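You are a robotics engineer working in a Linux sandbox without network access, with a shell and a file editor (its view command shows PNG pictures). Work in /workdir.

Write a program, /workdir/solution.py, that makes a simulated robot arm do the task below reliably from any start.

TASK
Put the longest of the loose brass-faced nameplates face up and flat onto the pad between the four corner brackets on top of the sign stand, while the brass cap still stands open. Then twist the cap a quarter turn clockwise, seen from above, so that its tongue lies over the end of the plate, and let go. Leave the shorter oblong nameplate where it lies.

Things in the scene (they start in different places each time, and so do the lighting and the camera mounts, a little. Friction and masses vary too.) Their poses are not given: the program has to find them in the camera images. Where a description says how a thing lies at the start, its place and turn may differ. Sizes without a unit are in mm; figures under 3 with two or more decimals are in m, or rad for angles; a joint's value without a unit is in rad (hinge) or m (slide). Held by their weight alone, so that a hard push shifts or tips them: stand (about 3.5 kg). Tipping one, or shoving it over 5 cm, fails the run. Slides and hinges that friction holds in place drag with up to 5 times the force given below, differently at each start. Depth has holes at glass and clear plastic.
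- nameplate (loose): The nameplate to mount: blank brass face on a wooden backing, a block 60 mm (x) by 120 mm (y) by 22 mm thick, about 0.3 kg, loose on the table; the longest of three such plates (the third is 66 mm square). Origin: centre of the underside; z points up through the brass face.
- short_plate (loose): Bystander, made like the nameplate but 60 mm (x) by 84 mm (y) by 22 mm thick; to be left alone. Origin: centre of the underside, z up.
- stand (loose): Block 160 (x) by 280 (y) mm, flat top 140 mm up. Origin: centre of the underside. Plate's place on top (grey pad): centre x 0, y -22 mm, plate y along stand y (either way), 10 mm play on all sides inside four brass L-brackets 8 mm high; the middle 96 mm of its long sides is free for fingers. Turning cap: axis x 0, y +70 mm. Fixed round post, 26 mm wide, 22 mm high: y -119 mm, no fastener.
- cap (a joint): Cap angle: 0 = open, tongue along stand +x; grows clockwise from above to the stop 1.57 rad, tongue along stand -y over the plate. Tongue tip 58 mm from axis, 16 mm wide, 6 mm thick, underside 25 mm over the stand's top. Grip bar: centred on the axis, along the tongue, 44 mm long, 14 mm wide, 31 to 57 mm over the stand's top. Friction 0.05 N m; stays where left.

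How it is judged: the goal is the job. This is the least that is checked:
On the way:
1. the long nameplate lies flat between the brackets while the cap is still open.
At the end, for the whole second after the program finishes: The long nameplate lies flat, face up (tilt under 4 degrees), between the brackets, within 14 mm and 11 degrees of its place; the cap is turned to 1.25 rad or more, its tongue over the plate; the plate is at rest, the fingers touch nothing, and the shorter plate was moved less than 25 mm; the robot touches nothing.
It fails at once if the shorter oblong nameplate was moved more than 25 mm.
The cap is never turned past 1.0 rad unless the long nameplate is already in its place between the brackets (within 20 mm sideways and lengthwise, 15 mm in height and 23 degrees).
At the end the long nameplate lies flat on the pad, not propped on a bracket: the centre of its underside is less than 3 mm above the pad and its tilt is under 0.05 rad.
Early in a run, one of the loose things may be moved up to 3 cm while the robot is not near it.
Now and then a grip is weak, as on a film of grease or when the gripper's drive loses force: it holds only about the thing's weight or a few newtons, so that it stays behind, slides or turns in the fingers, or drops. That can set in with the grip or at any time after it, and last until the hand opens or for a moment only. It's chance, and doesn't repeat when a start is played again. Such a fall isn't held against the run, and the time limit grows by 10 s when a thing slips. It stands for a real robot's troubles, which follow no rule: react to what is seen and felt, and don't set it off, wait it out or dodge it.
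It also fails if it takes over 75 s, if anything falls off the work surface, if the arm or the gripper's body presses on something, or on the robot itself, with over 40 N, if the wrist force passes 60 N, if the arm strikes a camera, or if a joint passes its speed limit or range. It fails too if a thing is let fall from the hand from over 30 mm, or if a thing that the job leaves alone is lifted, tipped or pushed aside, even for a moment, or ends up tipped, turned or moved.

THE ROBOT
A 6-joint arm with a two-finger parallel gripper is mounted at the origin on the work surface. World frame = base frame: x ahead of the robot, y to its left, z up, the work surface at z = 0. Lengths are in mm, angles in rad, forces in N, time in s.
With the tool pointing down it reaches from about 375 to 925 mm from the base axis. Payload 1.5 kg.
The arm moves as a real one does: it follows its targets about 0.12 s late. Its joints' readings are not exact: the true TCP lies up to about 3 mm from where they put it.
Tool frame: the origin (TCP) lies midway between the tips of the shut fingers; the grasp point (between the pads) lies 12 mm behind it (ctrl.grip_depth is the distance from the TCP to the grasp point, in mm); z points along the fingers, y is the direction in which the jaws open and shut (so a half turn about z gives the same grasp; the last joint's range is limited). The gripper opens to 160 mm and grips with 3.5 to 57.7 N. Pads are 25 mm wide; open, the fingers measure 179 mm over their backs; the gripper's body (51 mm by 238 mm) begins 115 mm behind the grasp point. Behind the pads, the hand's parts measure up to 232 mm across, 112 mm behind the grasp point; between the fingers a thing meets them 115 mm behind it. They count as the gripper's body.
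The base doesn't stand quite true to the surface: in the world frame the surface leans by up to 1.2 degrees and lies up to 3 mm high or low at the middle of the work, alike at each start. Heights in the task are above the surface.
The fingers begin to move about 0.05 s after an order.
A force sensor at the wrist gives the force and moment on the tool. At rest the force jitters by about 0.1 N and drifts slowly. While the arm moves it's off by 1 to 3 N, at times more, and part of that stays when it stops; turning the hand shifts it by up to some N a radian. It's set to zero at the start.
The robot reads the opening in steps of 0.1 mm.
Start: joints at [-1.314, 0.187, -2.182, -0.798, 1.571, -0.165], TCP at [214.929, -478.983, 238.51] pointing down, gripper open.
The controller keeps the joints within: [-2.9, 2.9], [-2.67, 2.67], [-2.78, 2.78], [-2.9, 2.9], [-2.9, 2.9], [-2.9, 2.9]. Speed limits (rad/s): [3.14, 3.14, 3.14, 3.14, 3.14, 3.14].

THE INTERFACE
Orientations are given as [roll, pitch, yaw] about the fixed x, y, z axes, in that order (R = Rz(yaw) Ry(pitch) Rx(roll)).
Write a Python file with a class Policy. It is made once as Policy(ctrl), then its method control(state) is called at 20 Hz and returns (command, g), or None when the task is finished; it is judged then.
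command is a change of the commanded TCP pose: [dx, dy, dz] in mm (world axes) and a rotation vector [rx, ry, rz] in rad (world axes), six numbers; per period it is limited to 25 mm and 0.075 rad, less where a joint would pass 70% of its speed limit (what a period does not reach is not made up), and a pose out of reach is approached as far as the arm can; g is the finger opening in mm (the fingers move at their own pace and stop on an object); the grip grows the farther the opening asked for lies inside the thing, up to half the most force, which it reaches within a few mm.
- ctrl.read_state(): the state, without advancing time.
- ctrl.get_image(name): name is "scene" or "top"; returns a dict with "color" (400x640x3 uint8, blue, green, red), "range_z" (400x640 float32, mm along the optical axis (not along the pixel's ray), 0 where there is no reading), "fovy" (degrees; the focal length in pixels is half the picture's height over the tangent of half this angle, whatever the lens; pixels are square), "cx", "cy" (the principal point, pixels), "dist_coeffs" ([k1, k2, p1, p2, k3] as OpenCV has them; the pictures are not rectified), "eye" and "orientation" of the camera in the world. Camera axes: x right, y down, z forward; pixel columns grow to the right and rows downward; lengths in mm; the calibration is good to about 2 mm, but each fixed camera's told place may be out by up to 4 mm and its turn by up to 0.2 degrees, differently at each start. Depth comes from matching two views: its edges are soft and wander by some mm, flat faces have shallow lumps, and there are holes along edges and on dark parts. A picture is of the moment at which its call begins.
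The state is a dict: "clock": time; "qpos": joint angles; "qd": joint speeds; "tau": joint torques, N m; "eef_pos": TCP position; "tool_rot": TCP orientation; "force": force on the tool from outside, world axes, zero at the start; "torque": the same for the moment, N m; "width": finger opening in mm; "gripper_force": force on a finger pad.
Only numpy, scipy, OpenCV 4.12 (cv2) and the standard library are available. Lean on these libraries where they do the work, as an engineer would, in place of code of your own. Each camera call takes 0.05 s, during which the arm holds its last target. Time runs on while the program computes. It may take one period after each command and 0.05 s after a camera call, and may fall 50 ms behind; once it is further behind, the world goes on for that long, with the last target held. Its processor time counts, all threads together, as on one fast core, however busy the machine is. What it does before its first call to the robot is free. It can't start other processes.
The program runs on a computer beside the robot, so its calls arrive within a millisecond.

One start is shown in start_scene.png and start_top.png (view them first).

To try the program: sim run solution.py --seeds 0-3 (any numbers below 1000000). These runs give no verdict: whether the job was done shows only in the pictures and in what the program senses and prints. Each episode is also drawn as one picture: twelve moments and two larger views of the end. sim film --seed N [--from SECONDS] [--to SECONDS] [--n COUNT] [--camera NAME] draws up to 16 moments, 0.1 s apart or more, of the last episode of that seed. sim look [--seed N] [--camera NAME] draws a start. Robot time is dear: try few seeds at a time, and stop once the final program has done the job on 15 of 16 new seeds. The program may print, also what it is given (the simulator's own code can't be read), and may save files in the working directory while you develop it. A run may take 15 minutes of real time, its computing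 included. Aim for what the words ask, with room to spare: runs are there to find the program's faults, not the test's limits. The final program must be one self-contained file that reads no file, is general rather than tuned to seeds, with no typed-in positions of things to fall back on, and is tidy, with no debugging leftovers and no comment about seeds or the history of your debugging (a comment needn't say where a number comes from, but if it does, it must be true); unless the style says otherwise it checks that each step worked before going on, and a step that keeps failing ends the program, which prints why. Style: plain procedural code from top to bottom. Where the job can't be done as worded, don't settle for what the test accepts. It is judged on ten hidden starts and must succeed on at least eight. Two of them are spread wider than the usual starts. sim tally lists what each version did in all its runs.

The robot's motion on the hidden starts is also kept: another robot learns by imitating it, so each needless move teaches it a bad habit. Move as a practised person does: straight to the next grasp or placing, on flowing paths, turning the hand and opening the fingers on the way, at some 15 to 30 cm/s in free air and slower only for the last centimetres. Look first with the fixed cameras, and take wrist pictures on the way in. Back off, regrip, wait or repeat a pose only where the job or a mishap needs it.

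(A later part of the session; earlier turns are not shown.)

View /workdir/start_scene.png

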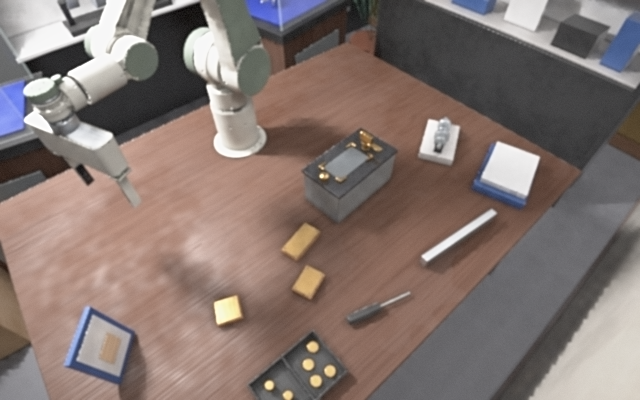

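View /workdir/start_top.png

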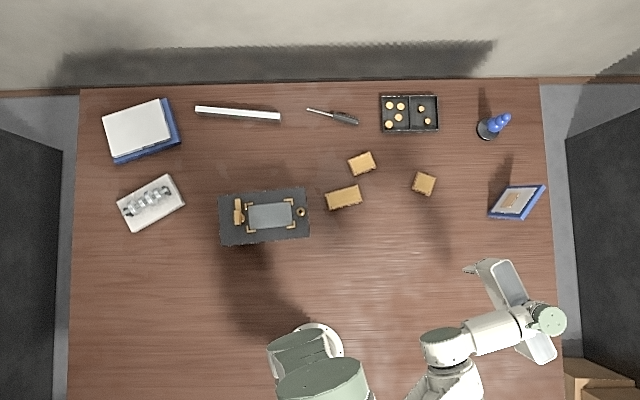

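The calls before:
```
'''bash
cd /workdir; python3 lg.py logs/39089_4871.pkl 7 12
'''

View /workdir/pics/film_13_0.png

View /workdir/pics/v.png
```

```text
 7.02 ref  508.3  227.3  152.5 -1.84 |  508.0  228.9  149.1 -1.838 -0.002 v  43 F  -0.6  -0.3  -1.6 T  0.02  0.08 -0.00 w  71.6   0.0 tr -1.8  7.2 -5.7  12  -1  -2
 7.07 ref  508.3  227.3  155.1 -1.84 |  509.0  229.0  150.4 -1.838 -0.001 v  33 F   1.1  -0.2   0.9 T  0.00 -0.09  0.02 w  75.8   0.0 tr -1.8  7.0 -5.6  12  -2  -2
 7.12 ref  508.3  227.3  160.1 -1.84 |  508.8  228.8  150.6 -1.838 -0.001 v   8 F   1.2  -0.2   0.3 T -0.01 -0.09 -0.01 w  77.2   0.0 tr -1.9  6.9 -5.6  12  -2  -2
 7.17 ref  508.3  227.3  167.1 -1.84 |  507.2  228.6  150.6 -1.837 -0.003 v  32 F   0.5   0.3  -0.7 T  0.04 -0.02  0.00 w  77.7   0.0 tr -1.8  6.9 -5.5  12  -2  -2
 7.22 ref  508.3  227.3  176.2 -1.84 |  506.2  228.2  152.4 -1.837 -0.004 v  41 F   0.4  -0.1  -1.8 T  0.00 -0.02  0.01 w  77.9   0.0 tr -1.8  6.9 -5.4  12  -2  -2
 7.27 ref  508.4  227.5  187.1 -1.83 |  505.8  228.1  156.7 -1.837 -0.005 v  85 F   0.2   0.0  -1.9 T -0.01 -0.02 -0.00 w  78.0   0.0 tr -1.7  6.9 -5.3  12  -2  -2
 7.32 ref  508.6  228.2  197.5 -1.82 |  505.9  228.3  163.5 -1.836 -0.004 v 136 F   0.8   0.1  -1.3 T  0.02 -0.04  0.00 w  78.0   0.0 tr -1.7  6.8 -5.2  13  -3  -2
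 7.37 ref  509.1  229.6  205.2 -1.80 |  506.2  228.3  172.3 -1.835 -0.004 v 176 F   1.0  -0.2  -1.2 T  0.02 -0.05 -0.01 w  78.0   0.0 tr -1.6  6.8 -5.1  13  -3  -2
 7.42 ref  509.8  231.6  210.6 -1.77 |  506.7  228.6  182.9 -1.830 -0.003 v 211 F  -0.5  -0.3  -0.7 T -0.02  0.01 -0.01 w  78.0   0.0 tr -1.6  6.8 -5.0  13  -3  -2
 7.47 ref  510.7  234.4  214.0 -1.73 |  508.3  229.3  194.3 -1.819 -0.001 v 231 F   0.2   0.0   0.5 T -0.02 -0.00 -0.01 w  73.6   0.0 tr -1.6  6.8 -4.9  13  -3  -2
 7.52 ref  511.9  237.9  215.0 -1.67 |  510.3  230.6  204.4 -1.799  0.002 v 207 F   1.1  -0.8   1.5 T -0.04 -0.06 -0.00 w  65.4   0.0 tr -1.6  6.8 -4.9  13  -3  -2
 7.57 ref  513.3  241.9  215.0 -1.61 |  511.6  232.6  211.6 -1.769  0.003 v 151 F   0.8  -0.3   1.2 T -0.02 -0.02 -0.00 w  56.0   0.0 tr -1.6  6.7 -4.9  13  -3  -1
 7.62 ref  514.7  246.0  215.0 -1.55 |  512.5  235.1  215.8 -1.728  0.003 v  99 F   0.5  -0.6   1.1 T -0.03 -0.01 -0.02 w  47.3   0.0 tr -1.6  6.7 -4.9  13  -3  -1
 7.67 ref  516.1  250.1  215.0 -1.48 |  513.3  238.2  217.4 -1.678  0.002 v  72 F   0.2  -0.2   0.2 T -0.01 -0.02 -0.00 w  43.8   0.0 tr -1.6  6.7 -4.9  13  -3  -1
 7.72 ref  517.5  254.1  215.0 -1.42 |  513.9  241.7  217.5 -1.621  0.001 v  71 F   0.3  -0.1  -0.1 T -0.02 -0.00 -0.01 w  42.6   0.0 tr -1.6  6.7 -5.0  13  -3  -1
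 7.77 ref  518.9  258.2  215.0 -1.36 |  514.7  245.6  217.1 -1.560  0.000 v  80 F   0.1   0.3  -0.0 T  0.02  0.02  0.00 w  42.3   0.0 tr -1.6  6.8 -5.0  13  -3  -1
 7.82 ref  520.3  262.3  215.0 -1.29 |  515.8  249.6  216.5 -1.497 -0.001 v  82 F   0.4   0.2  -0.4 T -0.01  0.00  0.01 w  42.0   0.0 tr -1.6  6.8 -5.0  13  -3  -1
 7.87 ref  521.7  266.4  215.0 -1.23 |  517.0  253.6  216.2 -1.434 -0.001 v  85 F   0.3   0.1   0.1 T  0.03 -0.00 -0.00 w  42.0   0.0 tr -1.6  6.8 -5.0  13  -3  -0
 7.92 ref  523.0  270.5  215.0 -1.17 |  518.3  257.7  216.0 -1.371 -0.002 v  86 F  -0.1   1.3   0.3 T  0.02  0.01  0.00 w  42.0   0.0 tr -1.6  6.8 -5.0  13  -3  -0
 7.97 ref  524.4  274.6  215.0 -1.10 |  519.7  261.9  215.9 -1.307 -0.002 v  86 F   0.1   0.1   0.0 T  0.03  0.00  0.00 w  42.0   0.0 tr -1.6  6.8 -5.0  13  -2   0
 8.02 ref  525.8  278.7  215.0 -1.04 |  521.1  266.0  215.9 -1.243 -0.003 v  86 F  -0.2  -0.4  -0.2 T  0.03  0.00 -0.00 w  42.0   0.0 tr -1.6  6.8 -5.1  13  -2   0
 8.07 ref  527.2  282.8  215.0 -0.97 |  522.5  270.1  215.8 -1.180 -0.003 v  86 F  -0.5   0.7  -0.2 T  0.01  0.02 -0.01 w  42.0   0.0 tr -1.6  6.8 -5.1  13  -2   1
 8.12 ref  528.6  286.9  215.0 -0.91 |  523.9  274.2  215.8 -1.116 -0.004 v  86 F  -0.6   0.2   0.2 T  0.01  0.01  0.00 w  42.0   0.0 tr -1.6  6.8 -5.1  13  -2   1
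 8.17 ref  530.0  291.0  215.0 -0.85 |  525.3  278.2  215.7 -1.052 -0.004 v  86 F  -1.1   0.0   0.1 T  0.03  0.02 -0.00 w  42.0   0.0 tr -1.6  6.8 -5.1  13  -2   1
 8.22 ref  531.4  295.0  215.0 -0.78 |  526.7  282.3  215.7 -0.989 -0.005 v  86 F  -0.9   0.5   0.1 T  0.02  0.05  0.00 w  42.0   0.0 tr -1.6  6.8 -5.1  13  -2   1
 8.27 ref  532.8  299.1  215.0 -0.72 |  528.1  286.4  215.6 -0.925 -0.005 v  85 F  -0.2   0.2  -0.3 T  0.02  0.04 -0.00 w  42.0   0.0 tr -1.6  6.9 -5.1  13  -2   2
 8.32 ref  534.2  303.2  215.0 -0.66 |  529.5  290.4  215.6 -0.861 -0.006 v  85 F  -0.6  -0.2  -0.0 T -0.01  0.03  0.00 w  42.0   0.0 tr -1.6  6.9 -5.1  13  -2   2
 8.37 ref  535.5  306.9  215.0 -0.60 |  530.9  294.5  215.5 -0.798 -0.007 v  85 F  -0.9  -0.7  -0.3 T  0.02  0.04  0.02 w  42.0   0.0 tr -1.6  6.9 -5.1  12  -2   2
 8.42 ref  536.5  310.0  214.9 -0.55 |  532.3  298.5  215.5 -0.734 -0.008 v  85 F  -0.9  -0.1   0.2 T -0.00  0.04  0.00 w  42.0   0.0 tr -1.5  6.9 -5.1  12  -1   2
 8.47 ref  537.4  312.5  213.0 -0.51 |  533.7  302.5  215.4 -0.673 -0.008 v  84 F  -1.1  -0.0  -0.2 T  0.03  0.03 -0.01 w  42.0   0.0 tr -1.5  6.9 -5.1  12  -1   3
 8.52 ref  537.9  314.2  209.0 -0.49 |  535.0  306.3  215.4 -0.616 -0.009 v  79 F  -1.3   0.5  -0.2 T  0.03  0.05  0.01 w  42.0   0.0 tr -1.5  7.0 -5.1  12  -1   4
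 8.57 ref  538.3  315.2  202.6 -0.47 |  536.3  309.7  215.3 -0.567 -0.010 v  73 F  -0.3   0.1   0.1 T  0.02  0.03  0.01 w  42.0   0.0 tr -1.5  7.0 -5.2  12  -0   4
 8.62 ref  538.4  315.6  194.8 -0.46 |  537.6  312.5  214.1 -0.528 -0.011 v  65 F  -0.8  -0.5   0.8 T  0.03  0.03  0.01 w  42.0   0.0 tr -1.5  7.0 -5.2  12   0   5
 8.67 ref  538.4  315.7  188.6 -0.46 |  538.6  314.7  211.1 -0.498 -0.012 v  77 F  -0.9  -0.0   0.7 T  0.05  0.05  0.01 w  42.0   0.0 tr -1.5  7.0 -5.3  12   1   6
 8.72 ref  538.4  315.7  184.3 -0.46 |  539.6  316.2  206.0 -0.479 -0.013 v 107 F  -0.5   0.2   1.8 T  0.06  0.04  0.01 w  42.0   0.0 tr -1.6  6.9 -5.6  11   2   6
 8.77 ref  538.4  315.7  180.9 -0.46 |  539.9  316.8  199.0 -0.469 -0.012 v 140 F   0.4   0.5   0.5 T  0.05 -0.01  0.01 w  42.0   0.0 tr -1.7  6.8 -6.0  11   4   7
 8.82 ref  538.4  315.7  178.4 -0.46 |  538.7  316.3  191.1 -0.464 -0.009 v 160 F  -1.1   0.4  -1.6 T  0.01  0.05  0.03 w  42.0   0.0 tr -1.8  6.7 -6.4  11   5   6
 8.87 ref  538.4  315.7  177.0 -0.46 |  537.6  315.8  184.5 -0.461 -0.005 v 134 F  -1.5  -0.1  -2.0 T -0.01  0.06  0.02 w  42.0   0.0 tr -1.7  6.7 -6.4  10   6   6
 8.97 ref  538.4  315.7  177.0 -0.46 |  537.6  315.9  177.2 -0.459 -0.003 v  72 F  -1.3  -0.6  -0.5 T -0.00  0.05  0.00 w  42.0   0.0 tr -1.6  6.7 -6.3  10   6   5
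 9.02 ref  538.4  315.7  177.0 -0.46 |  538.0  316.0  175.7 -0.459 -0.003 v  29 F  -1.1  -0.1  -0.7 T  0.00  0.04  0.00 w  42.0   0.0 tr -1.5  6.6 -6.1  10   7   5
 9.07 ref  538.4  315.7  177.0 -0.46 |  538.2  316.1  175.5 -0.459 -0.003 v   7 F  -1.1  -0.3  -0.6 T  0.00  0.04  0.01 w  37.6   0.0 tr -1.4  6.6 -5.8  10   8   4
 9.12 ref  538.4  315.7  177.0 -0.46 |  538.4  316.3  175.8 -0.459 -0.004 v   8 F  -1.3  -0.4  -0.0 T -0.00  0.06  0.01 w  29.5   0.0 tr -1.4  6.5 -5.7  10   9   3
 9.17 ref  538.4  315.7  177.0 -0.46 |  538.6  316.5  176.1 -0.459 -0.004 v   7 F  -0.9   0.1   0.1 T  0.03  0.04  0.02 w  20.0   0.0 tr -1.5  6.3 -5.5   9   9   2
 9.22 ref  538.4  315.7  177.0 -0.46 |  538.4  315.2  175.8 -0.459 -0.005 v  26 F  -0.7  -2.8  -1.1 T -0.44 -0.37  0.11 w  13.9  28.7 tr -1.5  6.3 -5.5   9   9   2
 9.27 ref  538.4  315.7  177.0 -0.47 |  538.4  315.2  175.9 -0.460 -0.004 v   0 F  -1.8  -2.7   0.9 T -0.66  0.27  0.15 w  13.9  28.7 tr -1.5  6.3 -5.5   9   9   2
 9.32 ref  538.4  315.7  177.0 -0.48 |  538.4  315.2  175.9 -0.461 -0.004 v   0 F  -2.0  -3.1   0.5 T -0.84  0.30  0.14 w  13.9  28.7 tr -1.5  6.3 -5.5   9   9   2
 9.37 ref  538.4  315.6  177.0 -0.51 |  538.4  315.2  175.9 -0.464 -0.003 v   0 F  -1.2  -3.1  -0.6 T -0.76  0.15  0.12 w  13.9  28.7 tr -1.5  6.3 -5.5   9   9   2
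 9.42 ref  538.4  315.6  177.0 -0.54 |  538.4  315.2  175.9 -0.471 -0.003 v   0 F  -0.8  -3.4  -1.6 T -0.83 -0.06  0.13 w  13.9  28.7 tr -1.5  6.3 -5.5   9   9   2
 9.47 ref  538.4  315.6  177.0 -0.58 |  538.4  315.2  175.9 -0.485 -0.003 v   0 F  -1.5  -4.2  -0.7 T -0.95  0.15  0.13 w  13.9  28.7 tr -1.5  6.3 -5.5   9   9   2
 9.52 ref  538.4  315.5  177.0 -0.63 |  538.4  315.1  175.9 -0.507 -0.003 v   1 F  -2.5  -4.4  -0.1 T -1.07  0.31  0.12 w  13.9  28.7 tr -1.5  6.3 -5.5   9   9   2
 9.57 ref  538.4  315.5  177.0 -0.69 |  538.3  315.0  175.8 -0.538 -0.003 v   1 F  -3.1  -5.0   1.3 T -1.20  0.51  0.13 w  13.9  28.7 tr -1.5  6.3 -5.5   9   9   2
 9.62 ref  538.3  315.4  177.0 -0.76 |  538.3  314.9  175.8 -0.578 -0.003 v   2 F  -3.2  -5.4   2.1 T -1.30  0.69  0.14 w  13.9  28.7 tr -1.5  6.3 -5.5   9   9   2
 9.67 ref  538.3  315.2  177.0 -0.82 |  538.2  314.8  175.8 -0.627 -0.003 v   3 F  -4.6  -6.2   3.0 T -1.41  0.84  0.16 w  13.9  28.7 tr -1.5  6.3 -5.5   9   9   2
 9.72 ref  538.2  315.1  177.0 -0.89 |  538.1  314.6  175.8 -0.684 -0.003 v   3 F  -5.9  -6.3   3.1 T -1.51  1.06  0.14 w  13.9  28.7 tr -1.5  6.3 -5.5   9   9   2
 9.77 ref  538.0  314.9  177.0 -0.96 |  537.9  314.5  175.8 -0.745 -0.003 v   4 F  -6.6  -6.3   4.4 T -1.59  1.29  0.16 w  13.9  28.7 tr -1.5  6.3 -5.5   9   9   2
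 9.82 ref  537.9  314.7  177.0 -1.02 |  537.8  314.3  175.8 -0.809 -0.003 v   4 F  -6.4  -6.7   4.4 T -1.65  1.35  0.13 w  13.9  28.7 tr -1.5  6.3 -5.5   9   9   2
 9.87 ref  537.8  314.6  177.0 -1.09 |  537.7  314.2  175.8 -0.874 -0.003 v   1 F  -5.5  -6.2   3.0 T -1.48  1.02  0.15 w  13.9  28.7 tr -1.5  6.3 -5.5   9   9   2
 9.92 ref  537.7  314.5  177.0 -1.15 |  537.6  314.2  175.8 -0.939 -0.004 v   2 F  -5.2  -5.8   3.0 T -1.49  0.99  0.14 w  13.9  28.7 tr -1.5  6.3 -5.5   9   9   2
 9.97 ref  537.6  314.3  177.0 -1.22 |  537.4  314.0  175.8 -1.005 -0.004 v   4 F  -6.1  -6.1   2.7 T -1.54  1.01  0.14 w  13.9  28.7 tr -1.5  6.3 -5.5   9   9   2
10.02 ref  537.5  314.2  177.0 -1.28 |  537.3  314.0  175.8 -1.070 -0.005 v   3 F  -5.4  -5.6   2.6 T -1.52  0.98  0.15 w  13.9  28.7 tr -1.5  6.3 -5.5   9   9   2
10.07 ref  537.4  314.1  177.0 -1.35 |  537.2  313.9  175.8 -1.136 -0.005 v   2 F  -4.6  -5.9   2.6 T -1.50  0.92  0.16 w  13.9  28.7 tr -1.5  6.3 -5.5   9   9   2
10.12 ref  537.4  313.9  177.0 -1.42 |  537.0  313.9  175.8 -1.202 -0.006 v   3 F  -4.0  -6.2   2.4 T -1.50  0.92  0.14 w  13.9  28.7 tr -1.5  6.3 -5.5   9   9   2
10.17 ref  537.3  313.8  177.0 -1.48 |  536.8  313.8  175.8 -1.267 -0.006 v   3 F  -5.0  -5.5   2.7 T -1.46  0.93  0.14 w  13.9  28.7 tr -1.5  6.3 -5.5   9   9   2
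10.22 ref  537.2  313.7  177.0 -1.55 |  536.7  313.8  175.8 -1.333 -0.007 v   3 F  -5.2  -5.9   2.9 T -1.48  0.93  0.14 w  13.9  28.7 tr -1.5  6.3 -5.5   9   9   2
10.27 ref  537.1  313.5  177.0 -1.61 |  536.5  313.8  175.8 -1.398 -0.008 v   3 F  -5.1  -6.2   2.6 T -1.46  0.91  0.15 w  13.9  28.7 tr -1.5  6.3 -5.5   9   9   2
10.32 ref  537.0  313.4  177.0 -1.66 |  536.4  313.8  175.8 -1.464 -0.008 v   3 F  -4.8  -6.4   3.0 T -1.45  0.91  0.14 w  13.9  28.7 tr -1.5  6.3 -5.5   9   9   2
10.37 ref  537.0  313.3  177.0 -1.70 |  536.2  313.9  175.8 -1.527 -0.008 v   3 F  -4.7  -6.1   2.6 T -1.38  0.92  0.13 w  13.9  28.7 tr -1.5  6.3 -5.5   9   9   2
10.42 ref  536.9  313.2  177.0 -1.73 |  536.1  313.9  175.8 -1.586 -0.009 v   3 F  -4.8  -5.3   3.3 T -1.35  0.93  0.16 w  13.9  28.7 tr -1.5  6.3 -5.5   9   9   2
10.47 ref  536.8  313.1  177.0 -1.76 |  535.9  313.9  175.8 -1.637 -0.009 v   3 F  -4.2  -4.8   2.9 T -1.28  0.96  0.15 w  13.9  28.7 tr -1.5  6.3 -5.5   9   9   2
10.52 ref  536.8  313.0  177.0 -1.78 |  535.8  313.9  175.8 -1.681 -0.009 v   2 F  -4.8  -5.2   2.9 T -1.24  0.96  0.13 w  13.9  28.7 tr -1.5  6.3 -5.5   9   9   2
10.57 ref  536.7  312.9  177.0 -1.80 |  535.6  314.0  175.8 -1.715 -0.009 v   2 F  -4.7  -5.2   2.9 T -1.20  0.95  0.13 w  13.9  28.8 tr -1.5  6.3 -5.5   9   9   2
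10.62 ref  536.6  312.8  177.0 -1.81 |  535.5  314.0  175.8 -1.742 -0.009 v   1 F  -4.5  -4.9   2.7 T -1.12  0.95  0.14 w  13.9  28.8 tr -1.5  6.3 -5.5   9   9   2
10.67 ref  536.6  312.7  177.0 -1.81 |  535.5  314.0  175.8 -1.765 -0.009 v   1 F  -4.1  -4.7   2.7 T -1.10  0.89  0.14 w  13.9  28.8 tr -1.5  6.3 -5.5   9   9   2
10.72 ref  536.6  312.7  177.0 -1.81 |  535.4  314.0  175.8 -1.783 -0.009 v   1 F  -4.4  -4.3   2.5 T -1.04  0.86  0.15 w  13.9  28.8 tr -1.5  6.3 -5.5   9   9   2
10.77 ref  536.6  312.7  177.0 -1.81 |  535.3  314.0  175.8 -1.795 -0.009 v   0 F  -4.6  -4.0   1.6 T -1.00  0.83  0.14 w  13.9  28.8 tr -1.5  6.3 -5.5   9   9   2
10.82 ref  536.6  312.7  177.0 -1.81 |  535.3  314.0  175.8 -1.803 -0.009 v   0 F  -4.3  -4.0   1.3 T -0.99  0.80  0.14 w  13.9  28.8 tr -1.5  6.3 -5.5   9   9   2
10.87 ref  536.6  312.7  177.0 -1.81 |  535.3  314.0  175.8 -1.806 -0.009 v   0 F  -4.2  -3.8   1.3 T -0.98  0.79  0.13 w  13.9  28.8 tr -1.5  6.3 -5.5   9   9   2
10.92 ref  536.6  312.7  177.0 -1.81 |  535.6  315.6  176.3 -1.809 -0.004 v  33 F   1.2   0.5  -0.8 T  0.10 -0.05  0.00 w  18.3   0.0 tr -1.5  6.3 -5.5   9   9   2
10.97 ref  536.6  312.7  178.4 -1.81 |  535.9  315.7  177.0 -1.810 -0.003 v  14 F   0.3   0.1   0.1 T  0.04  0.01  0.00 w  26.4   0.0 tr -1.4  5.9 -5.5   9   7   2
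11.02 ref  536.6  312.7  181.2 -1.81 |  536.1  315.3  176.8 -1.810 -0.004 v   8 F   1.0  -0.0  -0.3 T  0.04 -0.06 -0.01 w  35.5   0.0 tr -1.3  5.7 -5.5   9   6   1
11.07 ref  536.6  312.7  186.4 -1.81 |  536.0  314.6  176.6 -1.811 -0.006 v  14 F   0.5  -0.3  -1.3 T -0.01 -0.02  0.00 w  39.7   0.0 tr -1.3  5.6 -5.5   9   5   1
11.12 ref  536.6  312.7  193.7 -1.81 |  536.3  314.2  177.7 -1.812 -0.005 v  24 F   0.4  -0.4  -1.2 T  0.02 -0.06 -0.00 w  41.2   0.0 tr -1.3  5.5 -5.4   9   4   1
11.17 ref  536.6  312.7  203.0 -1.81 |  536.1  313.4  180.0 -1.812 -0.006 v  48 F   0.4  -0.1  -1.1 T  0.01 -0.08  0.01 w  41.7   0.0 tr -1.3  5.5 -5.4  10   4   1
11.22 ref  536.6  312.7  214.0 -1.81 |  535.0  312.6  183.5 -1.813 -0.008 v  76 F  -0.2  -0.0  -2.8 T -0.00 -0.02 -0.00 w  41.9   0.0 tr -1.2  5.5 -5.3  10   4   1
11.27 ref  536.6  312.7  223.3 -1.81 |  534.5  312.2  189.9 -1.813 -0.009 v 127 F  -0.1  -0.4  -1.8 T  0.00 -0.01 -0.01 w  41.9   0.0 tr -1.2  5.5 -5.2  10   3   1
11.32 ref  536.6  312.7  230.6 -1.81 |  535.0  312.2  199.2 -1.813 -0.008 v 185 F   0.1  -1.0  -1.4 T  0.00 -0.05  0.01 w  42.0   0.0 tr -1.1  5.5 -5.0  10   3   1
11.37 ref  536.6  312.7  235.8 -1.81 |  535.9  312.6  210.3 -1.813 -0.006 v 223 F   0.3  -0.8  -0.4 T  0.00 -0.04  0.00 w  42.0   0.0 tr -1.1  5.5 -4.8  10   2   1
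11.42 ref  536.6  312.7  238.6 -1.81 |  537.2  313.3  221.6 -1.813 -0.003 v 228 F   0.7  -1.2  -0.0 T  0.01 -0.05  0.01 w  42.0   0.0 tr -1.2  5.5 -4.5  10   2   1
11.47 ref  536.6  312.7  240.0 -1.81 |  538.3  313.8  231.1 -1.813  0.000 v 191 F   0.5  -0.4   0.6 T  0.01 -0.05  0.00 w  42.0   0.0 tr -1.4  5.3 -4.5  10   1   1
11.62 ref  536.6  312.7  240.0 -1.81 |  537.8  313.4  242.3 -1.813  0.000 v  74 F   0.4  -0.3   1.1 T  0.01 -0.04 -0.00 w  42.0   0.0 tr -1.4  5.3 -4.5  10   1   1
```

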